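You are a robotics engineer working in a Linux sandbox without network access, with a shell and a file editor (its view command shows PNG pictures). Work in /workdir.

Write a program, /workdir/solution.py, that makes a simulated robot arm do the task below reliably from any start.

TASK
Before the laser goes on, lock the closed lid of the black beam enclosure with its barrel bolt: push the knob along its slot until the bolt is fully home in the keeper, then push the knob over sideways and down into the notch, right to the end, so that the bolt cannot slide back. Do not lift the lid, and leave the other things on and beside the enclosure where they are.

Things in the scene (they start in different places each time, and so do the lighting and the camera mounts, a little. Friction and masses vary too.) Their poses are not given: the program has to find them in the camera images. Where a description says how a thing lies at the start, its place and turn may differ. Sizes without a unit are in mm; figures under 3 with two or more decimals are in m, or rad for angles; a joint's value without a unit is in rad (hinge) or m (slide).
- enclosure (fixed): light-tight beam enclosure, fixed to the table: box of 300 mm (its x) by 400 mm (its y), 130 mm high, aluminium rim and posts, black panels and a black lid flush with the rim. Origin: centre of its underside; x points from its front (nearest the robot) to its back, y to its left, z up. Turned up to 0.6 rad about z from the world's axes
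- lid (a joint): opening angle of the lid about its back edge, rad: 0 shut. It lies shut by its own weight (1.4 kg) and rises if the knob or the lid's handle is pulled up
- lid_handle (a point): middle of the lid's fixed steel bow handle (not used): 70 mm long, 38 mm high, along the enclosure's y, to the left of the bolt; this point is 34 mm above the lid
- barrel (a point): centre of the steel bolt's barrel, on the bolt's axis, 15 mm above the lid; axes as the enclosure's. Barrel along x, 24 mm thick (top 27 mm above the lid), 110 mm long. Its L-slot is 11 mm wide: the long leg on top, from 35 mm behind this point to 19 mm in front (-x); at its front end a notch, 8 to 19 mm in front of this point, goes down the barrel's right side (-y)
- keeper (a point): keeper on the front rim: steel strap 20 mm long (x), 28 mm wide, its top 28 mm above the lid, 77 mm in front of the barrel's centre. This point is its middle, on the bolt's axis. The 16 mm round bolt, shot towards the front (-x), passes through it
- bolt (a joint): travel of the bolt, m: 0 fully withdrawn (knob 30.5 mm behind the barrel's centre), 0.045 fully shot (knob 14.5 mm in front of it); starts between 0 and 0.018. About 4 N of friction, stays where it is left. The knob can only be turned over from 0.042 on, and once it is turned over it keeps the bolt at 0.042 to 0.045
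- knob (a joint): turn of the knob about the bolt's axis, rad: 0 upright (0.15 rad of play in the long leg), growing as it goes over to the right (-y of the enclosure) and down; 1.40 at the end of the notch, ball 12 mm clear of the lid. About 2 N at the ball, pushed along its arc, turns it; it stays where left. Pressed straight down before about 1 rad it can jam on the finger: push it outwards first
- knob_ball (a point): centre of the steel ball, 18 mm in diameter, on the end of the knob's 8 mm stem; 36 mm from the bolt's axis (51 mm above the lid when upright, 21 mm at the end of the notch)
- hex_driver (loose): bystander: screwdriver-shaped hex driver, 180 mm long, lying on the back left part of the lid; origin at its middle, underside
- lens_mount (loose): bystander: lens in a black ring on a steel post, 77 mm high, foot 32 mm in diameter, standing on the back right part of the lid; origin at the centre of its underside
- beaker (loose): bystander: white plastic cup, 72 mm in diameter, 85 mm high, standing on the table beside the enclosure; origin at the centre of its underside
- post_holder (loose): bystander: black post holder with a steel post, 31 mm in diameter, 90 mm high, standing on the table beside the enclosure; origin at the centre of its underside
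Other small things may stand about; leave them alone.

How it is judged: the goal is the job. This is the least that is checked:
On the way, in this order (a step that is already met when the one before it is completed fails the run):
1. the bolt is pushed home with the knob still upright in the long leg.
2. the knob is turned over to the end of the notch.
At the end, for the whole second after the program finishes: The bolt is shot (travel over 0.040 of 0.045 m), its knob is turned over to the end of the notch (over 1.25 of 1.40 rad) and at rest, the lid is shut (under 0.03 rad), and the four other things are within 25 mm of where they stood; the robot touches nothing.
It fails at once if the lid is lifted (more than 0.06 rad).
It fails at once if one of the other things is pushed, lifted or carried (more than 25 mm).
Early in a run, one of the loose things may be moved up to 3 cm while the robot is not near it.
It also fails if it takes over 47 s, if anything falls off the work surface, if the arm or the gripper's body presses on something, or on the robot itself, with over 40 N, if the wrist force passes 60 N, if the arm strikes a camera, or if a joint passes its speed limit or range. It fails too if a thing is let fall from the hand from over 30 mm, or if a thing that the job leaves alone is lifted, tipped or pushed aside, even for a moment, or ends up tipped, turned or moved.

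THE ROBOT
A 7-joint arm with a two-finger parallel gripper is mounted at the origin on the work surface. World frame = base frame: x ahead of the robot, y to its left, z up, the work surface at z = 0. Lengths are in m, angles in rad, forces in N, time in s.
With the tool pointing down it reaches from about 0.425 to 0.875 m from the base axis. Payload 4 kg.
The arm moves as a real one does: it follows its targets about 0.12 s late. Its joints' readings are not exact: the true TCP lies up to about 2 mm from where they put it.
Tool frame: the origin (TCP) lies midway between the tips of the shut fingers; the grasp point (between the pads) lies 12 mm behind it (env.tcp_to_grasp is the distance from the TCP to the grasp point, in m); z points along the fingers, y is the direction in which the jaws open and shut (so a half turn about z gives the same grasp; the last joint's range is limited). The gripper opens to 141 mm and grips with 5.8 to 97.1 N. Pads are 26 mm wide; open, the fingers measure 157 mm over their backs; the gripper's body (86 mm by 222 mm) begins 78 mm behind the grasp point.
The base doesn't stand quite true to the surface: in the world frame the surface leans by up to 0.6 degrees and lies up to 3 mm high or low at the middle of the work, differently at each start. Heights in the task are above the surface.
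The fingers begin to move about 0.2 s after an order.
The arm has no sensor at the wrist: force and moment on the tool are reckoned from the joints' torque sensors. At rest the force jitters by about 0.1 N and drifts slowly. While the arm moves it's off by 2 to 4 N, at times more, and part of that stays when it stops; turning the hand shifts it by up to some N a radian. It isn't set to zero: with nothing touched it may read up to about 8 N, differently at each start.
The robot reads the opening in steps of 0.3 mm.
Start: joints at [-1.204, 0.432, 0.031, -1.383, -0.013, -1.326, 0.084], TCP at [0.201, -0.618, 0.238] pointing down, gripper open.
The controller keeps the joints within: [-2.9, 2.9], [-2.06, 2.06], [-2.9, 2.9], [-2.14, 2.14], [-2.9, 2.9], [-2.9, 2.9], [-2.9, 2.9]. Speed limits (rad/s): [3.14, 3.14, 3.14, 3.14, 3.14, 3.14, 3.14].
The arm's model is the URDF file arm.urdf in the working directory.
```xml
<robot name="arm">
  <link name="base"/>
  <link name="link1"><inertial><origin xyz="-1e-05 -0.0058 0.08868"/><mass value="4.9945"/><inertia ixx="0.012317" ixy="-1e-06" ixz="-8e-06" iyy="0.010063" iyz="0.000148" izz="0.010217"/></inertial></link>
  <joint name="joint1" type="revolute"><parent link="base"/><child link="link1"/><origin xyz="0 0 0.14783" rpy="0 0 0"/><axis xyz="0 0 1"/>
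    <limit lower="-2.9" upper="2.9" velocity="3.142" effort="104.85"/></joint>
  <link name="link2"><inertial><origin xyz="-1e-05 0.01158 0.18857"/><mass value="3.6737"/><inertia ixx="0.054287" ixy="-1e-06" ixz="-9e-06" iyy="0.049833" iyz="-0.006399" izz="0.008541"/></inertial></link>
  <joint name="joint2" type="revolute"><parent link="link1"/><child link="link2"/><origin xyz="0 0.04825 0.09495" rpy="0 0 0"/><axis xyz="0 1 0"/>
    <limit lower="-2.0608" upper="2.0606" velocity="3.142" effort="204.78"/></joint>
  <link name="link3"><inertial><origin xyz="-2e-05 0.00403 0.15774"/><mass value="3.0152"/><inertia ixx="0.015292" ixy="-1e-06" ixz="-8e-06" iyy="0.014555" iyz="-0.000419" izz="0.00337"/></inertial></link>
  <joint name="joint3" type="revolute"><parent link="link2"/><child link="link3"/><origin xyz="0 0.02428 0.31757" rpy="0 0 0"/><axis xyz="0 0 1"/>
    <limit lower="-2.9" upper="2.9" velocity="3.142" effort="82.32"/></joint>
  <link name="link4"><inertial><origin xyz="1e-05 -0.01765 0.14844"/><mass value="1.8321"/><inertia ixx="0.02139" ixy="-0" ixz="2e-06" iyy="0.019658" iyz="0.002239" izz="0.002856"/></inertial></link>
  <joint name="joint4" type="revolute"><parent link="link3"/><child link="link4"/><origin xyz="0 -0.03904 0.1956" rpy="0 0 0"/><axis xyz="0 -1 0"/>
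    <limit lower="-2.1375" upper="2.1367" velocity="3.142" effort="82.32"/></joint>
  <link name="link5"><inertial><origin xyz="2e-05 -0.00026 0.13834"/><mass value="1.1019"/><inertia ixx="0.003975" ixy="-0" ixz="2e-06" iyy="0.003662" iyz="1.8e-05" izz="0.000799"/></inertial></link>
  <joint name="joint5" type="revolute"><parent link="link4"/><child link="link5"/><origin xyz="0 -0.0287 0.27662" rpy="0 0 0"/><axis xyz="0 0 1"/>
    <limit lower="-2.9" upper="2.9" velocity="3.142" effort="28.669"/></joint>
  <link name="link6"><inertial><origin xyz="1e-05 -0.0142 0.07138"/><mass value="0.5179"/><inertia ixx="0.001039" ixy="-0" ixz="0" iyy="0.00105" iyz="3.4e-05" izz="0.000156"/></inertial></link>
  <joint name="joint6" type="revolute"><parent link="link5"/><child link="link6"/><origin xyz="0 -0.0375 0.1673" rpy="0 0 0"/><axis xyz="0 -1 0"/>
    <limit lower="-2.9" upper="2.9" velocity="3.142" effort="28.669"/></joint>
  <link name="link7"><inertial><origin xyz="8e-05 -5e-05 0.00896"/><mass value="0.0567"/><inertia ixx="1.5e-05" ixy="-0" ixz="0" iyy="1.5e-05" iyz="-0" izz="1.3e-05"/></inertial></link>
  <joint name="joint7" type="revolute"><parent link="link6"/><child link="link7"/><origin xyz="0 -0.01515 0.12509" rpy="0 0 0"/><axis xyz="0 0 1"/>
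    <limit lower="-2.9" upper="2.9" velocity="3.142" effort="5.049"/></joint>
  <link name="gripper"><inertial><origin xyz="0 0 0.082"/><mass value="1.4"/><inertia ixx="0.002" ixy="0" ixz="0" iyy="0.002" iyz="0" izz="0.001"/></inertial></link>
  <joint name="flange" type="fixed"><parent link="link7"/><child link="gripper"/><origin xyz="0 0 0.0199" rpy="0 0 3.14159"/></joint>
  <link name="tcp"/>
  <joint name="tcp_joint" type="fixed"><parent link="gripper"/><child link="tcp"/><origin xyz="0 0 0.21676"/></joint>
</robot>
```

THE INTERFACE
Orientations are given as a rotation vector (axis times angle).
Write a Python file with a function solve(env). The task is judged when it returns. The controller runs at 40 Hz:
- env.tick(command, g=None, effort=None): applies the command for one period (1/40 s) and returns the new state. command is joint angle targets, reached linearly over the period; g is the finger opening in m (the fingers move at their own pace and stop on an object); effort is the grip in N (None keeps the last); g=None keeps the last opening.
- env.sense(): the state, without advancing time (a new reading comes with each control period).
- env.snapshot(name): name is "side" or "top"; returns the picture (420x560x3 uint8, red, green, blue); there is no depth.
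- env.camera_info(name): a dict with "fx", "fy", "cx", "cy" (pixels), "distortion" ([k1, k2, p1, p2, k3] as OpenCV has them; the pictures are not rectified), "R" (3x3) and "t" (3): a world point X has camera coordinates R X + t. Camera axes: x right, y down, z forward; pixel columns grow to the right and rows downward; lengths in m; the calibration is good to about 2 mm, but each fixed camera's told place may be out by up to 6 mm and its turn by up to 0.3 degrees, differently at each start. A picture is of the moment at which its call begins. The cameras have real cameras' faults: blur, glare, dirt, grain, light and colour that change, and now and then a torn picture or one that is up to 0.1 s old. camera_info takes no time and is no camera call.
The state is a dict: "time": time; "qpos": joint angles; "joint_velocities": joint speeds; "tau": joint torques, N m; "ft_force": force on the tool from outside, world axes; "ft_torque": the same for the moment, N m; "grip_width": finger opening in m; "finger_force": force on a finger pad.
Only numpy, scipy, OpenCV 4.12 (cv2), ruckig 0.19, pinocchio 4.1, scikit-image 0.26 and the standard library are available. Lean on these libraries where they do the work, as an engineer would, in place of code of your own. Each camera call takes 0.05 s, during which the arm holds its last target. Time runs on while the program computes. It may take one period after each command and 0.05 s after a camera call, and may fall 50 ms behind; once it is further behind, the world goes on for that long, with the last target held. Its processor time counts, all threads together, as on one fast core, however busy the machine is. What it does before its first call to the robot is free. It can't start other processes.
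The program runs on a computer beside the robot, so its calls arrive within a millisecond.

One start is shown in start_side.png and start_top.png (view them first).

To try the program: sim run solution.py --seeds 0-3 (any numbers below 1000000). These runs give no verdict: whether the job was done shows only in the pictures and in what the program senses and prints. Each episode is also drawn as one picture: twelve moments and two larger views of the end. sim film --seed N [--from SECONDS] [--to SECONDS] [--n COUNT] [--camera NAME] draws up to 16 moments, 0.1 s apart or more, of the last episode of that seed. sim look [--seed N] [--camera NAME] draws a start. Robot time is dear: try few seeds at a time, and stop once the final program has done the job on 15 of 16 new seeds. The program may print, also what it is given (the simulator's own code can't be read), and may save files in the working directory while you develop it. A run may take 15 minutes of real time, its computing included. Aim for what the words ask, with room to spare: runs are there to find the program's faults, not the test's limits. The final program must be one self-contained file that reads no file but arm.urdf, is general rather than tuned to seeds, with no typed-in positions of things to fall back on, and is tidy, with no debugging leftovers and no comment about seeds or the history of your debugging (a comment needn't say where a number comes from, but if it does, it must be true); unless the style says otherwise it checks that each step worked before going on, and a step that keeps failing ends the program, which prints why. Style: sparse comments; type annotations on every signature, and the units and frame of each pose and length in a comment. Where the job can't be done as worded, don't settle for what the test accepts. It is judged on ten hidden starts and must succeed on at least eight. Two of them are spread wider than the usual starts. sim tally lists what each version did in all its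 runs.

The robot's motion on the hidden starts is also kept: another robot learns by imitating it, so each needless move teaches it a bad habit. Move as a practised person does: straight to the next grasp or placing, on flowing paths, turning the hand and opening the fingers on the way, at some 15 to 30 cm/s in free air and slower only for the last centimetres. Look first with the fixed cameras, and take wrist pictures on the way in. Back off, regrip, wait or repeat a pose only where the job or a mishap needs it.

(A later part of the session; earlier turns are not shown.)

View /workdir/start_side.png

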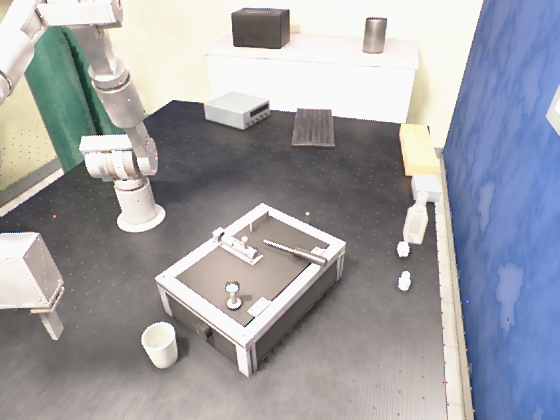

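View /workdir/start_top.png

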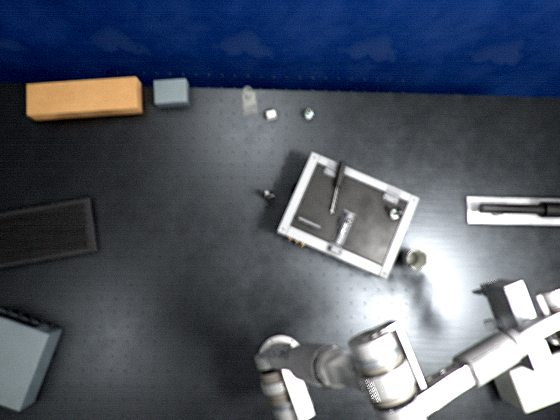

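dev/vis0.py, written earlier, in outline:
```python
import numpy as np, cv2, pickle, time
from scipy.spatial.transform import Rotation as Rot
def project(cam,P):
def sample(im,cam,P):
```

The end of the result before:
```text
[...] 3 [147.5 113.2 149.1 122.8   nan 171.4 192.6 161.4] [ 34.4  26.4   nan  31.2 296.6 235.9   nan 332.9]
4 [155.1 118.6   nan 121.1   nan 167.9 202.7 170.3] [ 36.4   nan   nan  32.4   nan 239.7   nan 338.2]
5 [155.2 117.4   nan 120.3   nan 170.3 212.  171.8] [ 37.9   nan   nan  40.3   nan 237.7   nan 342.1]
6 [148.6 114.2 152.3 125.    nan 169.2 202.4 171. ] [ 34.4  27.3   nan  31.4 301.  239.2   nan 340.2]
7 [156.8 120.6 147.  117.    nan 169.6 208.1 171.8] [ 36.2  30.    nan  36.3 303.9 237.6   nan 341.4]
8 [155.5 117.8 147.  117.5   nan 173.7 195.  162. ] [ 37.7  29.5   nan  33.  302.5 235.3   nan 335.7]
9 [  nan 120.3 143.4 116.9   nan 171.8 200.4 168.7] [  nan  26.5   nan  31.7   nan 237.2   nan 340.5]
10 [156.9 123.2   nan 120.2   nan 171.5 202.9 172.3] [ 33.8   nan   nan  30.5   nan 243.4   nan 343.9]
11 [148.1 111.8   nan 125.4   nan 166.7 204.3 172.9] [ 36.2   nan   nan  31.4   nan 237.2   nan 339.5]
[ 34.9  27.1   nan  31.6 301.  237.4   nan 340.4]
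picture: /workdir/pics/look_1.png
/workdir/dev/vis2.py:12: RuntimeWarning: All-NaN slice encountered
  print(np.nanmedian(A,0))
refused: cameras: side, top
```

```bash
cd /workdir; cat > solution.py <<'E'
"""Lock the beam enclosure's barrel bolt by pushing its knob with the shut fingers.

Units are m, rad, s and N throughout. Frames:
  world: the robot's base frame.
  rim:   the enclosure's axes, origin at the middle of its top face.
  bolt:  the enclosure's axes, origin on the lid under the barrel's centre.
"""
from __future__ import annotations

from dataclasses import dataclass
from typing import Any, Callable

import cv2
import numpy as np
import pinocchio as pin
from scipy.interpolate import BSpline
from scipy.ndimage import gaussian_filter1d
from scipy.optimize import least_squares
from scipy.spatial.transform import Rotation

Array = np.ndarray
Camera = dict[str, Any]

DT = 1 / 40  # s
CAMERAS = ("side", "top")

RIM_HEIGHT = 0.130  # m above the table
# Per side of the rim: outward normal (rim frame), distance of the outer and the inner edge
# from the origin (m), half the length that is searched for edges (m).
RIM_SIDES = (
    ((-1, 0, 0), 0.150, 0.116, 0.155),
    ((1, 0, 0), 0.150, 0.122, 0.155),
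    ((0, -1, 0), 0.200, 0.170, 0.100),
    ((0, 1, 0), 0.200, 0.170, 0.100),
)
BARREL = np.array([-0.057, 0.0, 0.0])  # m, the bolt frame's origin in the rim frame

# m, bolt frame
BALL_RADIUS = 0.009
KNOB_BACK_X = 0.0305
KNOB_HOME_X = -0.0145
BALL_DOWN_Y = -0.0355
BALL_DOWN_TOP = 0.030
FINGER_HALF_X = 0.008  # the shut fingers, jaws along the bolt
FINGER_HALF_Y = 0.013
SLIDE_Z = 0.040  # fingertip height, between the barrel's top and the ball's centre


class StepFailed(Exception):
    """A step could not be done; the message says why."""


# ---------------------------------------------------------------- vision

@dataclass
class Edges:
    """Points on the rim's edges as one camera sees them."""
    eye: Array  # m, world
    rays: Array  # m, world, from the eye to each point
    normals: Array  # outward, rim frame
    distances: Array  # m, of each point's edge from the rim frame's origin
    polarity: Array  # +1 on outer edges, -1 on inner ones


def sample(image: Array, cam: Camera, points: Array) -> Array:
    """Grey values at a 2-D grid of points (m, world)."""
    local = points @ cam["R"].T + cam["t"]
    x, y = local[..., 0] / local[..., 2], local[..., 1] / local[..., 2]
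    k1, k2, p1, p2, k3 = cam["distortion"]
    r2 = x * x + y * y
    radial = 1 + r2 * (k1 + r2 * (k2 + r2 * k3))
    u = cam["fx"] * (x * radial + 2 * p1 * x * y + p2 * (r2 + 2 * x * x)) + cam["cx"]
    v = cam["fy"] * (y * radial + p1 * (r2 + 2 * y * y) + 2 * p2 * x * y) + cam["cy"]
    return cv2.remap(image, u.astype(np.float32), v.astype(np.float32), cv2.INTER_CUBIC,
                     borderMode=cv2.BORDER_REPLICATE)


def to_se3(pose: Array) -> pin.SE3:
    """pose: x, y, z (m), roll, pitch, yaw (rad), world."""
    return pin.SE3(pin.rpy.rpyToMatrix(pose[3:6]), pose[:3])


def search_rim(images: dict[str, Array], cams: dict[str, Camera]) -> tuple[Array, float]:
    """Rough pose of the bright rim (m, rad, world) and its match score."""
    cell, half = 0.005, 54  # m, cells
    x, y = np.meshgrid(np.arange(0.05, 1.15, cell), np.arange(-0.75, 0.75, cell), indexing="ij")
    plane = np.stack([x, y, np.full_like(x, RIM_HEIGHT)], -1)
    contrast = np.zeros(x.shape, np.float32)
    for name, image in images.items():
        view = sample(cv2.GaussianBlur(image, (0, 0), 0.7), cams[name], plane)
        view -= cv2.GaussianBlur(view, (0, 0), 4)
        contrast += view / (np.sqrt(cv2.GaussianBlur(view * view, (0, 0), 5)) + 2)

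    grid = np.moveaxis(np.mgrid[-half:half + 1, -half:half + 1], 0, -1) * cell
    best_pose, best_score = np.zeros(6), -np.inf
    for yaw in np.arange(-1.0, 1.01, 0.04):
        local = np.abs(grid @ pin.rpy.rpyToMatrix(0, 0, yaw)[:2, :2])
        outside = np.maximum(local[..., 0] - RIM_SIDES[0][1], local[..., 1] - RIM_SIDES[2][1])
        ring = ((outside < 0) & (outside > -0.03)).astype(np.float32)
        ring -= cv2.GaussianBlur(ring, (0, 0), 4)
        scores = cv2.matchTemplate(contrast, ring, cv2.TM_CCORR) / np.sum(ring * ring)
        i, j = np.unravel_index(scores.argmax(), scores.shape)
        if scores[i, j] > best_score:
            best_pose, best_score = np.r_[plane[i + half, j + half], 0, 0, yaw], float(scores[i, j])
    return best_pose, best_score


def find_edges(image: Array, cam: Camera, pose: Array, reach: float) -> Edges:
    """Edge points within reach (m) of the rim at pose (m, rad, world)."""
    rim = to_se3(pose)
    eye = -cam["R"].T @ cam["t"]
    step, stations = 0.0005, 14  # m, count
    across = np.arange(-reach, reach + step / 2, step)
    rows = []
    for direction, outer, inner, half_length in RIM_SIDES:
        normal = np.array(direction, float)
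        tangent = np.cross([0, 0, 1], normal)
        centres = np.linspace(-half_length, half_length, stations)
        along = (centres[:, None] + np.linspace(-0.009, 0.009, 9)).ravel()
        for distance, polarity in ((outer, 1), (inner, -1)):
            # An outer edge merges with the rim's flank if that faces the camera.
            if polarity > 0 and rim.actInv(eye) @ normal > outer + 0.03:
                continue
            points = (distance + across)[None, :, None] * normal + along[:, None, None] * tangent
            strips = sample(image, cam, points @ rim.rotation.T + rim.translation)
            profiles = strips.reshape(stations, -1, len(across)).mean(1)
            slopes = -polarity * gaussian_filter1d(profiles, 3, order=1, mode="nearest")
            for centre, slope in zip(centres, slopes):
                k = slope.argmax()
                if 0 < k < len(slope) - 1 and slope[k] > 0.3:
                    point = rim.act((distance + across[k]) * normal + centre * tangent)
                    rows.append([*(point - eye), *normal, distance, polarity])
    table = np.array(rows).reshape(-1, 8)
    return Edges(eye, table[:, :3], table[:, 3:6], table[:, 6], table[:, 7])


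def edge_errors(edges: Edges, pose: Array, fault: Array) -> Array:
    """Distances (m) of edge points from the rim at pose (m, rad, world).

    fault: the camera's shift (m) and turn (rad), world, and the bloom of bright edges (m).
    """
    rim = to_se3(pose)
    rays = Rotation.from_rotvec(fault[3:6]).apply(edges.rays) @ rim.rotation
    eye = rim.actInv(edges.eye + fault[:3])
    points = eye - rays * (eye[2] / rays[:, 2:])
    return np.sum(points * edges.normals, 1) - edges.distances - fault[6] * edges.polarity


def fit_rim(views: list[Edges], guess: Array, mount_error: float) -> tuple[Array, int]:
    """Rim pose (m, rad, world) and the number of edge points that agree with it.

    mount_error scales how far each camera may be from where it is said to be.
    """
    spread = np.tile(np.r_[mount_error * np.repeat([0.003, 0.0025], 3), 0.002], len(views))

    def errors(x: Array) -> Array:
        faults = x[6:].reshape(-1, 7)
        return np.concatenate([edge_errors(v, x[:6], f) for v, f in zip(views, faults)])

    def residuals(x: Array) -> Array:
        e = errors(x)
        robust = e / (1 + (e / 0.0015) ** 2) ** 0.35 / 0.002
        return np.r_[robust, (x[2] - RIM_HEIGHT) / 0.002, x[3:5] / 0.005, x[6:] / spread]

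    x = least_squares(residuals, np.r_[guess, 0 * spread], x_scale=0.003, max_nfev=20).x
    return x[:6], int(np.sum(np.abs(errors(x)) < 0.002))


def locate_bolt(env: Any) -> pin.SE3:
    """The bolt frame in the world (m), from both fixed cameras."""
    cams = {name: env.camera_info(name) for name in CAMERAS}
    for _ in range(3):
        shots = [{name: env.snapshot(name).mean(2) for name in CAMERAS} for _ in range(3)]
        images = {name: np.median([s[name] for s in shots], 0).astype(np.float32)
                  for name in CAMERAS}
        rough, score = search_rim(images, cams)
        views = []
        for name in CAMERAS:
            edges = find_edges(images[name], cams[name], rough, 0.018)
            apparent, _ = fit_rim([edges], rough, 0.01)
            views.append(find_edges(images[name], cams[name], apparent, 0.007))
        pose, agreeing = fit_rim(views, rough, 1.0)
        print(f"enclosure at {pose[:3].round(4)} m, turned {pose[5]:.3f} rad "
              f"(match {score:.1f}, {agreeing} edge points)")
        if score > 1.5 and agreeing >= 70:
            return to_se3(pose) * pin.SE3(np.eye(3), BARREL)
    raise StepFailed("the enclosure was not found in the pictures")


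# ---------------------------------------------------------------- motion

def curve(controls: list[Any]) -> Array:
    """Dense points on the smooth curve that rounds a polygon (m, any frame)."""
    points = np.array(controls, float)
    degree = min(2, len(points) - 1)
    knots = np.r_[[0] * degree, np.linspace(0, 1, len(points) - degree + 1), [1] * degree]
    return BSpline(knots, points, degree)(np.linspace(0, 1, 1200))


def schedule(path: Array, speed_at: Callable[[Array], Array]) -> tuple[Array, Array]:
    """One point of path (m) per period, rest to rest, and the share of the way each is at.

    speed_at gives the speed allowed (m/s) at each point.
    """
    accel = 0.5  # m/s^2
    steps = np.maximum(np.linalg.norm(np.diff(path, axis=0), axis=1), 1e-9)
    length = np.r_[0, np.cumsum(steps)]
    heading = np.gradient(path, length, axis=0)
    bend = np.linalg.norm(np.gradient(heading, length, axis=0), axis=1)
    squared = np.minimum(speed_at(path) ** 2, accel / (bend + 1e-6))
    squared[[0, -1]] = 0
    ramp = 2 * accel * length
    squared = np.minimum.accumulate(squared - ramp) + ramp
    squared = np.minimum.accumulate((squared + ramp)[::-1])[::-1] - ramp
    speed = np.sqrt(np.maximum(squared, 1e-10))
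    times = np.r_[0, np.cumsum(2 * steps / (speed[1:] + speed[:-1]))]
    done = np.interp(np.arange(-2 * DT, times[-1] + 3 * DT, DT), times, length)
    done = gaussian_filter1d(done, 1.5, mode="nearest")
    return np.stack([np.interp(done, length, axis) for axis in path.T], 1), done / length[-1]


class Arm:
    """Moves the TCP; positions (m) and forces (N) are in the bolt frame."""

    def __init__(self, env: Any, model: pin.Model, frame: pin.SE3) -> None:
        self.env, self.model, self.frame = env, model, frame
        self.data = model.createData()
        self.tcp_id = model.getFrameId("tcp")
        self.state = env.sense()
        self.command = np.array(self.state["qpos"])  # rad
        start = self.pose(self.command)
        self.target, self.rotation = start.translation.copy(), start.rotation.copy()

    def pose(self, q: Array) -> pin.SE3:
        """TCP pose (m, bolt frame) at joint angles q (rad)."""
        pin.framesForwardKinematics(self.model, self.data, q)
        return self.frame.actInv(self.data.oMf[self.tcp_id])

    @property
    def tip(self) -> Array:
        return self.pose(self.state["qpos"]).translation.copy()

    @property
    def force(self) -> Array:
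        return self.frame.rotation.T @ self.state["ft_force"]

    def step(self, target: Array, rotation: Array) -> None:
        """Command a TCP pose (m, bolt frame) for one period, with the fingers shut."""
        q = self.command.copy()
        weights = np.array([1, 1, 0.15, 1, 0.5, 1, 1])
        for _ in range(3):
            error = pin.log6(self.pose(q).actInv(pin.SE3(rotation, target))).vector
            jac = pin.computeFrameJacobian(self.model, self.data, q, self.tcp_id) * weights
            q += weights * (jac.T @ np.linalg.solve(jac @ jac.T + 1e-6 * np.eye(6), error))
            q = np.clip(q, self.model.lowerPositionLimit + 0.02,
                        self.model.upperPositionLimit - 0.02)
        self.command = self.command + np.clip(q - self.command, -2 * DT, 2 * DT)
        self.target, self.rotation = target, rotation
        self.state = self.env.tick(self.command, g=0.0, effort=40.0)

    def hold(self, periods: int) -> None:
        for _ in range(periods):
            self.step(self.target, self.rotation)


def solve(env: Any) -> None:
    model = pin.buildModelFromUrdf("arm.urdf")
    arm = Arm(env, model, locate_bolt(env))
    env.frame = arm.frame
    down = max((np.array([[0, s, 0], [s, 0, 0], [0, 0, -1.0]]) for s in (1, -1)),
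               key=lambda r: np.trace(r.T @ arm.rotation))
    p0, r0 = arm.target, arm.rotation
    w = pin.log3(r0.T @ down)
    print(p0, w)
    xs = 0.062
    over = np.array([xs, 0, 0.125])
    mid = arm.frame.act((p0 + over) / 2)
    mid[:2] *= 0.62 / np.hypot(*mid[:2])
    mid[2] = 0.27
    path = curve([p0, arm.frame.actInv(mid), over, [xs, 0, 0.065], [xs, 0, SLIDE_Z], [xs - 0.012, 0, SLIDE_Z], [-0.012, 0, SLIDE_Z]])
    pts, sh = schedule(path, lambda p: np.where(p[:, 2] > SLIDE_Z + 0.002, np.clip(0.04 + 3 * (p[:, 2] - SLIDE_Z), 0, 0.3), np.interp(p[:, 0], [0.012, 0.022], [0.01, 0.04])))
    base = None
    for p, s in zip(pts, sh):
        u = min(1, s / 0.8)
        arm.step(p, r0 @ pin.exp3(w * u * u * (3 - 2 * u)))
        if base is None and p[2] < SLIDE_Z + 0.001:
            base = arm.force
        if base is not None and (arm.force - base)[0] > 14:
            break
    print("stop", arm.tip, arm.target, arm.force - base)
    arm.hold(6)
    env.mark("home")
    x = arm.tip[0] - 0.017
    side = 0.037
    path = curve([arm.target, [x + 0.024, 0, SLIDE_Z], [x + 0.024, side, 0.043], [x, side, 0.046], [x, 0.022, 0.046], [x, 0.0, 0.046], [x, -0.034, 0.038], [x, -0.034, 0.034], [x, -0.034, 0.020]])
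    pts, sh = schedule(path, lambda p: np.interp(p[:, 1], [-0.033, -0.025, 0.02, 0.03], [0.01, 0.035, 0.035, 0.08]))
    base = None
    for p in pts:
        arm.step(p, down)
        if base is None and p[0] < x + 0.001:
            base = arm.force
        if base is not None and np.linalg.norm(arm.force - base) > 14:
            break
    print("stop", arm.tip, arm.target, arm.force - base)
    arm.hold(6)
    env.mark("down")
    pts, sh = schedule(curve([arm.target, arm.target + [0, 0, 0.07]]), lambda p: np.full(len(p), 0.15))
    for p in pts:
        arm.step(p, down)
    arm.hold(6)
    env.mark("end")
E
cat > dev/wrap_tail.py <<'E'

_solve = solve
class _Env:
    def __init__(s, e): s.e=e; s.log=[]; s.pics=[]; s.tcp_to_grasp=e.tcp_to_grasp; s.shots=[]
    def sense(s): return s.e.sense()
    def camera_info(s,n): return s.e.camera_info(n)
    def snapshot(s,n):
        im=s.e.snapshot(n); s.shots.append((n,im)); return im
    def tick(s,c,g=None,effort=None):
        st=s.e.tick(c,g,effort); s.log.append((np.array(c),st)); return st
    def mark(s,l): s.pics.append((l,len(s.log),[s.e.snapshot('side') for _ in range(2)],[s.e.snapshot('top') for _ in range(2)]))
_locate=locate_bolt
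def locate_bolt(env):
    f=_locate(env); env.frame=f; return f
def solve(env):
    import pickle
    e=_Env(env)
    try: _solve(e); e.mark('final')
    finally:
        k=int(abs(env.camera_info('top')['t'][0])*1e6); print('KEY',k)
        pickle.dump(dict(log=e.log,pics=e.pics,shots=e.shots,frame=e.frame.homogeneous if hasattr(e,'frame') else None,info={n:env.camera_info(n) for n in CAMERAS}),open(f'/workdir/data/r_{k}.pkl','wb'))
E
cat > dev/run.sh <<'E'
cd /workdir; cat ${2:-solution.py} dev/wrap_tail.py > dev/logged.py; sim run dev/logged.py --seeds $1 > dev/last.log; cat dev/last.log
python3 - <<'P'
import re,os
for s,k in re.findall(r'seed (\d+):.*?KEY (\d+)',open('dev/last.log').read(),re.S): os.rename(f'data/r_{k}.pkl',f'data/r{s}.pkl')
P
E
cat > dev/off.py <<'E'
import sys,pickle,time,numpy as np; sys.path.insert(0,'.')
import solution as S
class Env:
    def __init__(s,d): s.d=d; s.i=0; s.q=np.array([-1.204, 0.432, 0.031, -1.383, -0.013, -1.326, 0.084]); s.Q=[]
    def camera_info(s,n): return s.d['info'][n]
    def snapshot(s,n): s.i+=1; return s.d[n][(s.i//2)%4]
    def sense(s): return dict(qpos=s.q,ft_force=np.zeros(3),time=len(s.Q)/40,grip_width=0)
    def tick(s,c,g=None,effort=None): s.q=np.array(c); s.Q.append(s.q); return s.sense()
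    def mark(s,l): pass
np.set_printoptions(suppress=True,precision=3,linewidth=200)
for i in range(12):
    e=Env(pickle.load(open(f'data/s{i}.pkl','rb'))); t=time.time(); S.solve(e); Q=np.array(e.Q)
    print('  ',round(time.time()-t,2),len(Q)/40,Q[-1],abs(Q).max(0),abs(np.diff(Q,axis=0)).max()*40)
E
python3 dev/off.py | grep -v stop
```

```text
enclosure at [ 0.547 -0.169  0.131] m, turned -0.564 rad (match 3.6, 168 edge points)
[ 0.004 -0.564  0.109] [-0.005 -0.005  0.878]
   0.27 13.55 [-0.254  0.13   0.032 -1.828 -0.    -1.188  1.913] [1.204 0.432 0.035 1.927 0.013 1.334 2.043] 1.1938562948540543
enclosure at [0.579 0.145 0.129] m, turned 0.169 rad (match 2.9, 179 edge points)
[-0.444 -0.689  0.109] [-0.007 -0.004  0.145]
   0.26 14.625 [ 0.245  0.185  0.044 -1.768 -0.005 -1.195  1.692] [1.204 0.432 0.046 1.865 0.015 1.326 1.827] 0.6120898225442462
enclosure at [ 0.583 -0.093  0.131] m, turned -0.506 rad (match 3.8, 167 edge points)
[-0.022 -0.644  0.112] [ 0.003 -0.006  0.82 ]
   0.28 13.825 [-0.102  0.157  0.035 -1.8   -0.    -1.182  2.01 ] [1.204 0.432 0.037 1.896 0.013 1.328 2.13 ] 1.0826912283718126
enclosure at [ 0.549 -0.097  0.129] m, turned 0.312 rad (match 4.0, 187 edge points)
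[-0.434 -0.39   0.11 ] [0.003 0.003 0.002]
   0.28 13.8 [-0.251  0.163  0.039 -1.795 -0.009 -1.178  1.049] [1.204 0.432 0.041 1.937 0.017 1.326 1.195] 0.5424552618802592
enclosure at [ 0.556 -0.066  0.13 ] m, turned -0.603 rad (match 4.1, 158 edge points)
[ 0.077 -0.656  0.108] [-0.007 -0.002  0.917]
   0.24 13.9 [-0.029  0.107  0.035 -1.856 -0.001 -1.183  2.18 ] [1.204 0.432 0.037 1.957 0.013 1.326 2.293] 1.1501791134889139
enclosure at [0.572 0.172 0.13 ] m, turned -0.349 rad (match 2.8, 142 edge points)
[-0.021 -0.868  0.116] [ 0.002 -0.009  0.663]
   0.26 14.65 [ 0.391  0.173  0.043 -1.78  -0.001 -1.183  2.354] [1.204 0.432 0.045 1.876 0.013 1.326 2.445] 0.8883036151895674
enclosure at [ 0.577 -0.149  0.131] m, turned -0.013 rad (match 3.6, 156 edge points)
[-0.313 -0.475  0.106] [-0.005 -0.     0.327]
   0.24 13.7 [-0.291  0.207  0.036 -1.735 -0.01  -1.202  1.331] [1.204 0.432 0.038 1.84  0.017 1.334 1.472] 0.7518655022598653
enclosure at [0.577 0.124 0.131] m, turned -0.007 rad (match 3.6, 173 edge points)
[-0.314 -0.745  0.112] [ 0.001 -0.005  0.321]
   0.27 14.525 [ 0.238  0.16   0.043 -1.795 -0.003 -1.185  1.859] [1.204 0.432 0.045 1.892 0.013 1.326 1.99 ] 0.7087186516737942
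enclosure at [0.576 0.15  0.13 ] m, turned 0.399 rad (match 3.8, 161 edge points)
[-0.587 -0.563  0.108] [-0.003 -0.002 -0.084]
   0.27 14.65 [ 0.22   0.195  0.045 -1.754 -0.009 -1.195  1.44 ] [1.204 0.432 0.048 1.851 0.018 1.326 1.582] 0.5277643621704181
enclosure at [ 0.612 -0.076  0.13 ] m, turned 0.565 rad (match 3.3, 180 edge points)
[-0.581 -0.237  0.108] [-0.005 -0.005 -0.251]
   0.28 13.975 [-0.213  0.31   0.041 -1.603 -0.013 -1.235  0.835] [1.204 0.432 0.043 1.781 0.017 1.338 0.978] 0.502794603743979
enclosure at [ 0.555 -0.152  0.131] m, turned -0.438 rad (match 3.6, 164 edge points)
[-0.066 -0.573  0.108] [-0.007 -0.004  0.752]
   0.24 13.625 [-0.239  0.141  0.033 -1.817 -0.002 -1.19   1.804] [1.204 0.432 0.036 1.916 0.013 1.334 1.939] 1.0813530762320456
enclosure at [ 0.553 -0.065  0.13 ] m, turned -0.434 rad (match 3.2, 138 edge points)
[-0.03  -0.651  0.107] [-0.004  0.001  0.748]
   0.25 13.9 [-0.057  0.1    0.036 -1.867 -0.005 -1.177  1.986] [1.204 0.432 0.038 1.967 0.014 1.326 2.116] 1.0354150208466883
```

```bash
cd /workdir; bash dev/run.sh 3; ls pics
cat > dev/tr.py <<'E'
import sys,pickle,numpy as np,pinocchio as pin
np.set_printoptions(suppress=True,precision=1,linewidth=200,floatmode='fixed')
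d=pickle.load(open(f'data/r{sys.argv[1]}.pkl','rb')); m=pin.buildModelFromUrdf('arm.urdf'); D=m.createData(); F=pin.SE3(d['frame'])
def fk(q): pin.framesForwardKinematics(m,D,q); return F.actInv(D.oMf[m.getFrameId('tcp')]).translation*1e3
st=int(sys.argv[2]); t0=float(sys.argv[3]) if len(sys.argv)>3 else 0; t1=float(sys.argv[4]) if len(sys.argv)>4 else 99
for c,s in d['log'][::st]:
    if t0<=s['time']<=t1: print('%.2f'%s['time'],fk(c),fk(s['qpos']),F.rotation.T@s['ft_force'],'%.1f %.1f'%(s['grip_width']*1e3,s['finger_force']))
E
python3 dev/tr.py 3 3
```

```text
seed 3: ran (14.87 s, 0.09 s of it while the program computed)
  peaks (forces smoothed over 0.04 s; joint_speed as a share of its limit): {'wrist_N': 18.06, 'joint_speed': 0.17}
  printed:
    enclosure at [ 0.5489 -0.0967  0.1294] m, turned 0.312 rad (match 4.0, 192 edge points)
    [-0.43017747 -0.38865739  0.10380241] [0.00281055 0.01146786 0.00603624]
    stop [ 0.00502588 -0.00022928  0.04036426] [-0.00116292  0.          0.04      ] [14.05231707 -2.38429317 -8.98446286]
    stop [-0.01219624 -0.03622873  0.02590982] [-0.01204423 -0.034       0.02262139] [-1.77459172 -0.83576611 14.49830221]
    KEY 20854
seed 3 drawn, picture: /workdir/pics/film_13_3.png
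1 run
film_13_3.png
look_1.png
0.42 [-430.1 -388.6  103.8] [-430.1 -388.7  103.8] [2.1 0.2 0.7] 140.6 0.0
0.49 [-429.4 -388.4  103.9] [-430.0 -388.7  103.8] [ 1.4 -1.3  1.6] 140.6 0.0
0.57 [-427.3 -387.6  104.2] [-429.1 -388.1  103.1] [ 1.4 -1.1  1.2] 140.6 0.0
0.64 [-422.7 -385.9  104.7] [-427.6 -387.5  102.6] [ 0.8 -0.9  0.3] 137.5 0.0
0.72 [-415.2 -383.2  105.6] [-425.3 -386.3  101.6] [ 1.2 -2.8 -1.6] 128.5 0.0
0.79 [-405.2 -379.5  106.8] [-422.5 -384.0  102.0] [-0.1 -0.8 -1.5] 118.2 0.0
0.87 [-392.6 -374.7  108.3] [-416.1 -380.7  104.0] [-0.6 -1.7 -1.4] 107.6 0.0
0.94 [-377.4 -368.8  110.1] [-403.1 -376.7  106.2] [-0.4 -0.6  0.3] 97.0 0.0
1.02 [-360.3 -361.9  112.1] [-384.7 -371.6  108.3] [ 0.5 -1.5 -1.6] 86.4 0.0
1.09 [-342.4 -354.5  114.1] [-365.4 -365.0  110.5] [ 0.9 -1.0 -0.4] 75.6 0.0
1.17 [-324.3 -346.7  116.1] [-345.7 -357.6  112.6] [ 1.9 -0.1 -1.1] 65.0 0.0
1.24 [-305.8 -338.4  118.1] [-327.8 -349.8  114.7] [0.8 0.1 1.1] 54.4 0.0
1.32 [-287.0 -329.7  120.0] [-309.8 -341.7  116.8] [ 0.3 -1.0 -0.1] 43.9 0.0
1.39 [-268.0 -320.4  121.9] [-291.0 -333.0  118.8] [ 2.4 -0.7  0.9] 33.0 0.0
1.47 [-248.8 -310.6  123.8] [-272.1 -323.9  120.7] [ 0.9 -0.9  0.1] 22.4 0.0
1.54 [-229.4 -300.3  125.5] [-253.0 -314.4  122.6] [ 0.7 -1.4 -1.5] 11.9 0.0
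1.62 [-210.0 -289.3  127.2] [-233.7 -304.2  124.4] [ 0.4 -0.7 -1.1] 2.8 0.0
1.69 [-190.7 -277.8  128.7] [-214.3 -293.5  126.1] [ 1.0 -0.5 -0.0] 0.5 0.0
1.77 [-171.8 -265.8  130.0] [-195.0 -282.2  127.7] [ 1.8 -1.7  0.1] 0.5 0.0
1.84 [-153.2 -253.2  131.2] [-175.9 -270.3  129.2] [ 2.0 -2.0 -0.3] 0.5 0.0
1.92 [-135.0 -239.9  132.2] [-157.2 -257.8  130.5] [ 1.0 -1.8 -1.0] 0.5 0.0
1.99 [-117.3 -226.1  133.0] [-138.9 -244.6  131.6] [ 1.5 -1.2 -0.6] 0.5 0.0
2.07 [-100.2 -211.5  133.5] [-121.1 -230.7  132.4] [ 1.2 -1.9 -0.4] 0.5 0.0
2.14 [ -83.7 -196.2  133.8] [-104.0 -215.9  133.1] [ 0.5 -1.1  0.4] 0.5 0.0
2.22 [ -68.0 -180.1  133.8] [ -87.3 -200.7  133.5] [1.8 0.9 0.2] 0.5 0.0
2.29 [ -53.2 -163.1  133.5] [ -71.3 -184.7  133.6] [ 0.9 -1.1  0.3] 0.5 0.0
2.37 [ -39.5 -145.3  132.8] [ -56.1 -167.9  133.4] [ 1.6 -1.9 -0.4] 0.5 0.0
2.44 [ -26.6 -126.9  131.7] [ -42.0 -150.3  132.9] [ 1.0 -1.5 -1.4] 0.5 0.0
2.52 [ -13.7 -108.5  130.3] [ -28.7 -132.0  132.0] [ 1.6 -0.9  0.7] 0.5 0.0
2.59 [ -0.9 -90.1 128.6] [ -15.9 -113.5  130.9] [ 0.8 -0.4 -0.8] 0.5 0.0
2.67 [ 11.9 -71.8 126.4] [ -3.1 -94.9 129.3] [ 0.9 -0.6 -1.6] 0.5 0.0
2.74 [ 24.1 -54.3 123.6] [  9.6 -76.3 127.3] [ 1.5 -0.3 -0.8] 0.5 0.0
2.82 [ 34.9 -38.8 120.3] [ 21.9 -58.3 124.8] [ 2.4 -1.2 -1.3] 0.5 0.0
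2.89 [ 44.1 -25.7 116.5] [ 33.1 -41.7 122.8] [ 2.0 -0.6 -0.8] 0.5 0.0
2.97 [ 51.5 -15.1 112.2] [ 42.9 -27.4 120.7] [ 1.6 -0.7 -0.5] 0.5 0.0
3.04 [ 57.0  -7.2 107.4] [ 51.0 -15.5 117.1] [ 1.5 -0.1  1.6] 0.5 0.0
3.12 [ 60.5  -2.2 102.1] [ 57.2  -6.4 112.5] [ 2.2 -1.2  1.2] 0.5 0.0
3.19 [61.9 -0.1 96.6] [ 61.0  -0.9 106.8] [ 1.6 -0.8 -0.5] 0.5 0.0
3.27 [62.0  0.0 90.1] [ 62.9   1.7 100.6] [ 1.2 -0.3 -0.2] 0.5 0.0
3.34 [62.0  0.0 81.1] [63.3  2.0 93.8] [ 0.9  0.5 -0.1] 0.5 0.0
3.42 [62.0  0.0 70.9] [63.2  1.6 85.4] [ 0.9 -1.1  0.8] 0.5 0.0
3.49 [62.0  0.0 62.0] [62.8  1.3 75.5] [ 2.0 -1.3  1.0] 0.5 0.0
3.57 [62.0  0.0 54.9] [62.5  1.2 66.1] [ 1.4  0.5 -0.0] 0.5 0.0
3.64 [61.9  0.0 49.2] [62.3  0.9 58.1] [ 0.4 -0.4 -0.1] 0.5 0.0
3.72 [61.1  0.0 44.7] [62.0  0.6 51.8] [ 1.0  0.3 -0.2] 0.5 0.0
3.79 [59.5  0.0 41.6] [61.4  0.4 46.8] [ 1.7 -0.5  0.1] 0.5 0.0
3.87 [56.9  0.0 40.1] [60.1  0.3 43.1] [ 1.4 -0.0 -0.8] 0.5 0.0
3.94 [53.9  0.0 40.0] [57.9  0.2 40.3] [ 2.7 -0.2  0.3] 0.5 0.0
4.02 [50.9  0.0 40.0] [54.7  0.2 37.9] [ 3.3 -0.1 -1.1] 0.5 0.0
4.09 [47.9  0.0 40.0] [51.8  0.0 37.7] [ 0.4 -0.3  1.3] 0.5 0.0
4.17 [44.9  0.0 40.0] [48.9 -0.2 38.2] [ 2.8 -0.1 -0.1] 0.5 0.0
4.24 [41.9  0.0 40.0] [46.0 -0.3 38.8] [ 2.1 -0.3 -0.1] 0.5 0.0
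4.32 [38.9  0.0 40.0] [43.0 -0.4 39.3] [ 1.3  0.4 -0.9] 0.5 0.0
4.39 [35.9  0.0 40.0] [40.0 -0.5 39.6] [ 0.2 -0.7 -0.4] 0.5 0.0
4.47 [32.9  0.0 40.0] [37.0 -0.5 39.9] [ 1.4 -0.4  0.3] 0.5 0.0
4.54 [29.9  0.0 40.0] [34.1 -0.4 40.0] [ 1.2 -0.9 -0.3] 0.5 0.0
4.62 [26.9  0.0 40.0] [32.9 -0.4 40.2] [ 8.2 -0.7 -3.3] 0.5 2.3
4.69 [23.9  0.0 40.0] [30.1 -0.4 40.2] [ 6.4 -1.5 -3.6] 0.5 2.3
4.77 [21.0  0.0 40.0] [27.0 -0.3 40.2] [ 6.0 -0.4 -3.2] 0.5 2.3
4.84 [18.5  0.0 40.0] [24.1 -0.3 40.2] [ 7.3 -0.5 -2.2] 0.5 2.3
4.92 [16.5  0.0 40.0] [21.4 -0.3 40.2] [ 6.3 -2.1 -4.1] 0.5 2.2
4.99 [15.0  0.0 40.0] [19.1 -0.3 40.2] [ 5.6 -1.3 -5.1] 0.5 2.2
5.07 [13.7 -0.0 40.0] [17.1 -0.3 40.1] [ 8.3 -2.9 -3.6] 0.5 2.2
5.14 [12.7 -0.0 40.0] [15.5 -0.3 40.1] [ 7.6 -2.2 -4.0] 0.5 2.2
5.22 [11.8  0.0 40.0] [14.3 -0.3 40.1] [ 7.2 -1.4 -5.1] 0.5 2.2
5.29 [11.1 -0.0 40.0] [13.3 -0.3 40.1] [ 7.5 -1.1 -4.7] 0.5 2.2
5.37 [10.3 -0.0 40.0] [12.5 -0.2 40.1] [ 7.1 -1.7 -4.1] 0.5 2.2
5.44 [ 9.6  0.0 40.0] [11.7 -0.2 40.1] [ 7.6 -2.2 -4.0] 0.5 2.2
5.52 [ 8.8 -0.0 40.0] [11.0 -0.2 40.1] [ 7.8 -2.3 -4.5] 0.5 2.2
5.59 [ 8.1 -0.0 40.0] [10.2 -0.2 40.1] [ 8.1 -2.0 -4.2] 0.5 2.2
5.67 [ 7.3 -0.0 40.0] [ 9.5 -0.2 40.1] [ 7.7 -2.2 -4.1] 0.5 2.2
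5.74 [ 6.6  0.0 40.0] [ 8.7 -0.2 40.1] [ 8.1 -2.5 -3.3] 0.5 2.2
5.82 [ 5.8 -0.0 40.0] [ 8.0 -0.2 40.1] [ 8.6 -2.9 -3.3] 0.5 2.2
5.89 [ 5.1  0.0 40.0] [ 7.2 -0.2 40.1] [ 7.6 -2.1 -4.5] 0.5 2.2
5.97 [ 4.3  0.0 40.0] [ 6.5 -0.2 40.1] [ 7.5 -2.4 -4.5] 0.5 2.2
6.04 [ 3.6 -0.0 40.0] [ 5.7 -0.2 40.1] [ 7.2 -1.0 -4.4] 0.5 2.2
6.12 [ 2.8 -0.0 40.0] [ 5.4 -0.2 40.1] [ 8.9 -0.9 -4.8] 0.5 2.8
6.19 [ 2.1  0.0 40.0] [ 5.4 -0.2 40.2] [10.6 -1.1 -5.2] 0.5 3.4
6.27 [ 1.3  0.0 40.0] [ 5.3 -0.2 40.2] [11.6 -1.6 -5.8] 0.5 4.1
6.34 [ 0.6  0.0 40.0] [ 5.2 -0.3 40.3] [13.1 -2.1 -6.7] 0.5 4.7
6.42 [-0.2  0.0 40.0] [ 5.1 -0.3 40.3] [14.2 -2.1 -7.3] 0.5 5.3
6.49 [-0.9 -0.0 40.0] [ 5.0 -0.2 40.3] [15.4 -2.2 -8.0] 0.5 5.9
6.57 [-1.2 -0.0 40.0] [ 5.0 -0.2 40.4] [16.6 -1.8 -8.3] 0.5 6.5
6.64 [-1.2 -0.0 40.0] [ 5.0 -0.2 40.4] [17.3 -1.7 -8.5] 0.5 6.8
6.92 [-1.1  0.0 40.0] [ 5.0 -0.2 40.4] [17.3 -1.7 -8.4] 0.5 6.8
6.99 [-0.3  0.0 40.0] [ 5.0 -0.2 40.4] [17.3 -1.8 -8.4] 0.5 6.8
7.07 [ 2.0  0.3 40.0] [ 5.0 -0.2 40.4] [17.2 -1.8 -8.3] 0.5 6.8
7.14 [ 4.5  1.1 40.1] [ 5.1  0.0 40.5] [ 15.0  -2.5 -10.4] 0.5 5.7
7.22 [ 6.7  2.5 40.2] [ 5.4  0.5 40.7] [10.0 -3.2 -5.2] 0.5 3.1
7.29 [ 8.5  4.4 40.4] [ 5.6  1.3 41.2] [ 4.4 -3.6 -1.7] 0.5 1.5
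7.37 [ 9.8  6.6 40.5] [ 5.6  2.0 41.5] [ 3.2 -2.7 -1.0] 0.5 1.0
7.44 [10.8  9.1 40.7] [ 5.6  2.3 41.5] [ 1.6 -2.6 -1.0] 0.5 0.8
7.52 [11.4 11.6 40.9] [ 5.8  4.5 41.3] [ 1.0 -1.4 -1.3] 0.5 0.0
7.59 [11.8 14.2 41.2] [ 7.4  9.4 41.2] [ 1.4 -1.7  0.3] 0.5 0.0
7.67 [11.9 16.8 41.4] [10.4 14.1 41.2] [ 2.2 -0.3  1.2] 0.5 0.0
7.74 [11.9 19.4 41.6] [13.0 17.1 41.2] [ 2.6 -1.7 -1.7] 0.5 0.0
7.82 [11.8 22.5 41.8] [13.0 18.6 41.0] [ 1.6 -1.1 -0.5] 0.5 0.0
7.89 [11.2 26.5 42.2] [12.2 20.7 40.9] [ 1.1 -1.6 -0.7] 0.5 0.0
7.97 [ 9.5 31.5 42.9] [11.0 23.2 41.3] [ 2.6 -1.3 -0.9] 0.5 0.0
8.04 [ 5.9 35.5 43.6] [ 9.0 27.1 42.0] [ 1.7 -1.7  0.1] 0.5 0.0
8.12 [ 0.6 37.0 44.4] [ 6.9 32.8 43.0] [ 1.3 -1.7 -0.0] 0.5 0.0
8.19 [-5.2 36.6 45.1] [ 4.0 38.2 44.0] [ 2.8  1.0 -1.1] 0.5 0.0
8.27 [-9.9 34.5 45.7] [-1.7 38.2 44.9] [ 3.1 -1.0  0.3] 0.5 0.0
8.34 [-12.0  30.7  46.0] [-7.4 37.5 45.7] [ 1.5 -0.1  0.2] 0.5 0.0
8.42 [-12.0  26.0  46.0] [-10.8  34.1  46.1] [ 0.8 -0.4 -1.1] 0.5 0.0
8.49 [-12.0  22.1  46.0] [-11.9  29.6  46.0] [ 1.0  0.4 -1.2] 0.5 0.0
8.57 [-12.0  19.1  46.0] [-13.1  25.4  46.3] [ 2.8  1.1 -1.1] 0.5 0.0
8.64 [-12.0  16.5  46.0] [-13.5  22.1  46.4] [2.4 2.2 0.4] 0.5 1.1
8.72 [-12.0  13.9  46.0] [-12.9  19.8  46.3] [0.8 4.0 1.8] 0.5 1.1
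8.79 [-12.0  11.2  46.0] [-12.5  16.7  46.3] [0.6 3.1 1.3] 0.5 0.9
8.87 [-12.0   8.6  46.0] [-12.2  13.8  46.1] [0.2 2.6 0.6] 0.5 0.9
8.94 [-12.0   6.0  45.8] [-12.2  10.7  46.0] [1.5 2.3 1.0] 0.5 0.9
9.02 [-12.0   3.4  45.6] [-12.1   7.9  45.8] [1.0 2.3 0.8] 0.5 0.9
9.09 [-12.0   0.8  45.3] [-12.2   5.3  45.4] [ 0.3  2.6 -0.7] 0.5 0.9
9.17 [-12.0  -1.8  45.0] [-12.1   2.7  45.0] [ 0.3  2.4 -0.8] 0.5 0.8
9.24 [-12.0  -4.4  44.6] [-12.1   0.2  44.6] [ 0.6  2.3 -0.1] 0.5 0.8
9.32 [-12.0  -7.0  44.1] [-12.0  -2.7  44.5] [ 1.1  3.0 -0.6] 0.5 0.9
9.39 [-12.0  -9.6  43.6] [-12.0  -5.5  44.3] [ 0.8  1.4 -1.0] 0.5 0.8
9.47 [-12.0 -12.2  43.1] [-12.1  -8.4  44.0] [0.8 1.6 0.7] 0.5 0.7
9.54 [-12.0 -14.7  42.5] [-12.3 -11.0  43.5] [2.4 1.2 1.9] 0.5 0.6
9.62 [-12.0 -17.3  41.9] [-12.3 -13.9  43.1] [1.7 0.3 1.4] 0.5 0.6
9.69 [-12.0 -19.8  41.3] [-12.2 -16.4  42.4] [1.3 1.4 1.3] 0.5 0.4
9.77 [-12.0 -22.4  40.7] [-12.2 -18.9  41.8] [1.9 1.1 1.1] 0.5 0.4
9.84 [-12.0 -24.9  40.0] [-12.1 -21.4  41.1] [ 1.6  1.5 -0.0] 0.5 0.4
9.92 [-12.0 -27.1  39.4] [-12.1 -23.8  40.4] [1.1 1.3 1.0] 0.5 0.4
9.99 [-12.0 -28.9  38.8] [-12.1 -26.1  39.7] [1.9 1.4 1.7] 0.5 0.4
10.07 [-12.0 -30.4  38.3] [-12.1 -28.0  39.0] [ 1.8  2.3 -0.2] 0.5 0.4
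10.14 [-12.0 -31.5  37.8] [-12.1 -29.7  38.5] [1.5 1.1 1.2] 0.5 0.4
10.22 [-12.0 -32.4  37.4] [-12.1 -31.0  38.0] [1.4 0.4 0.4] 0.5 0.4
10.29 [-12.0 -33.1  37.0] [-12.1 -32.0  37.6] [ 1.7 -0.1  0.5] 0.5 0.4
10.37 [-12.0 -33.7  36.5] [-12.1 -32.7  37.2] [0.4 0.8 0.1] 0.5 0.4
10.44 [-12.0 -34.0  35.9] [-12.0 -33.4  36.7] [0.0 2.0 0.4] 0.5 0.4
10.52 [-12.0 -34.0  35.1] [-12.0 -33.9  36.2] [0.2 1.6 1.2] 0.5 0.4
10.59 [-12.0 -34.0  34.4] [-11.8 -34.3  35.8] [0.6 2.0 0.8] 0.5 0.4
10.67 [-12.0 -34.0  33.6] [-11.6 -34.7  35.4] [0.4 0.8 0.6] 0.5 0.5
10.74 [-12.0 -34.0  32.9] [-11.4 -35.1  35.0] [0.0 0.3 0.5] 0.5 0.7
10.82 [-12.0 -34.0  32.1] [-11.3 -35.4  34.5] [-0.4  0.4  1.4] 0.5 0.9
10.89 [-12.0 -34.0  31.4] [-11.4 -36.0  33.6] [0.8 0.5 1.9] 0.5 0.8
10.97 [-12.0 -34.0  30.6] [-11.4 -36.5  32.8] [1.3 0.3 1.9] 0.5 1.0
11.04 [-12.0 -34.0  29.9] [-11.4 -37.0  31.9] [ 1.2 -1.0  2.0] 0.5 1.0
11.12 [-12.0 -34.0  29.1] [-11.5 -37.6  30.8] [ 2.6 -0.9  1.5] 0.5 1.0
11.19 [-12.0 -34.0  28.4] [-11.6 -37.8  30.2] [ 3.2 -1.2  2.5] 0.5 1.1
11.27 [-12.0 -34.0  27.6] [-11.8 -37.9  29.5] [ 2.4 -3.1  2.0] 0.5 1.5
11.34 [-12.0 -34.0  26.9] [-11.9 -37.5  28.8] [ 3.1 -3.3  2.6] 0.5 1.6
11.42 [-12.0 -34.0  26.1] [-12.1 -36.7  27.9] [ 2.0 -3.5  2.5] 0.5 1.5
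11.49 [-12.0 -34.0  25.4] [-12.3 -35.9  26.8] [ 1.6 -2.3  1.5] 0.5 1.6
11.57 [-12.0 -34.0  24.6] [-12.3 -36.0  26.5] [ 1.5 -2.3  6.3] 0.5 3.4
11.64 [-12.0 -34.0  23.9] [-12.2 -36.1  26.3] [ 1.0 -1.4 10.1] 0.5 5.0
11.72 [-12.0 -34.0  23.1] [-12.2 -36.2  26.0] [ 0.0 -0.8 12.7] 0.5 6.4
11.79 [-12.0 -34.0  22.6] [-12.2 -36.2  25.9] [ 0.2 -0.9 15.3] 0.5 7.5
11.87 [-12.0 -34.0  22.6] [-12.2 -36.3  25.8] [ 0.3 -0.8 16.4] 0.5 8.1
12.14 [-12.0 -34.0  22.6] [-12.2 -36.2  25.8] [ 0.4 -0.8 16.5] 0.5 8.2
12.22 [-12.0 -34.0  23.1] [-12.2 -36.2  25.8] [ 0.3 -0.8 16.4] 0.5 8.2
12.29 [-12.0 -34.0  25.5] [-12.2 -36.2  25.8] [ 0.4 -0.8 16.5] 0.5 8.2
12.37 [-12.0 -34.0  30.6] [-12.2 -36.2  25.8] [ 0.3 -1.1 15.8] 0.5 7.9
12.44 [-12.0 -34.0  38.6] [-12.5 -35.8  27.0] [ 3.7 -4.5  1.2] 0.5 1.2
12.52 [-12.0 -34.0  48.9] [-16.0 -30.4  30.1] [ 1.5  0.5 -2.8] 0.5 0.0
12.59 [-12.0 -34.0  60.1] [-15.3 -29.3  39.4] [ 1.5 -0.1 -2.4] 0.5 0.0
12.67 [-12.0 -34.0  71.1] [-11.8 -30.0  51.2] [ 1.5 -0.8 -1.1] 0.5 0.0
12.74 [-12.0 -34.0  80.5] [-11.5 -30.6  62.5] [ 1.4  0.6 -1.4] 0.5 0.0
12.82 [-12.0 -34.0  87.3] [-11.6 -31.0  72.6] [ 1.2  0.4 -1.0] 0.5 0.0
12.89 [-12.0 -34.0  91.2] [-11.3 -31.2  81.1] [ 1.3  0.3 -1.8] 0.5 0.0
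12.97 [-12.0 -34.0  92.5] [-11.0 -31.6  87.1] [ 2.6 -1.1 -1.6] 0.5 0.0
13.04 [-12.0 -34.0  92.6] [-11.4 -32.4  90.2] [ 1.4  0.1 -0.8] 0.5 0.0
13.12 [-12.0 -34.0  92.6] [-11.8 -33.0  91.4] [ 1.2 -0.3 -0.6] 0.5 0.0
```

View /workdir/pics/film_13_3.png

```bash
cd /workdir; cat > dev/zoom.py <<'E'
import sys; sys.path.insert(0,'dev')
from vis0 import *
rows=[]
for s in sys.argv[1:]:
    d=pickle.load(open(f'data/r{s}.pkl','rb')); F=d['frame']; cam=d['info']['side']
    c=project(cam,F[:3,:3]@[0,0,.035]+F[:3,3]); row=[]
    first=np.mean([im for n,im in d['shots'] if n=='side'][:3],0)
    for im in [first]+[np.mean(p[2],0) for p in d['pics']]:
        M=np.array([[6,0,240-6*c[0]],[0,6,220-6*c[1]]]); row.append(cv2.warpAffine(im.astype(np.uint8),M,(480,400),flags=cv2.INTER_CUBIC)[:,:,::-1])
    rows.append(np.hstack(row[:4]))
cv2.imwrite('/tmp/a.png',np.vstack(rows))
E
python3 dev/zoom.py 3
```

View /tmp/a.png

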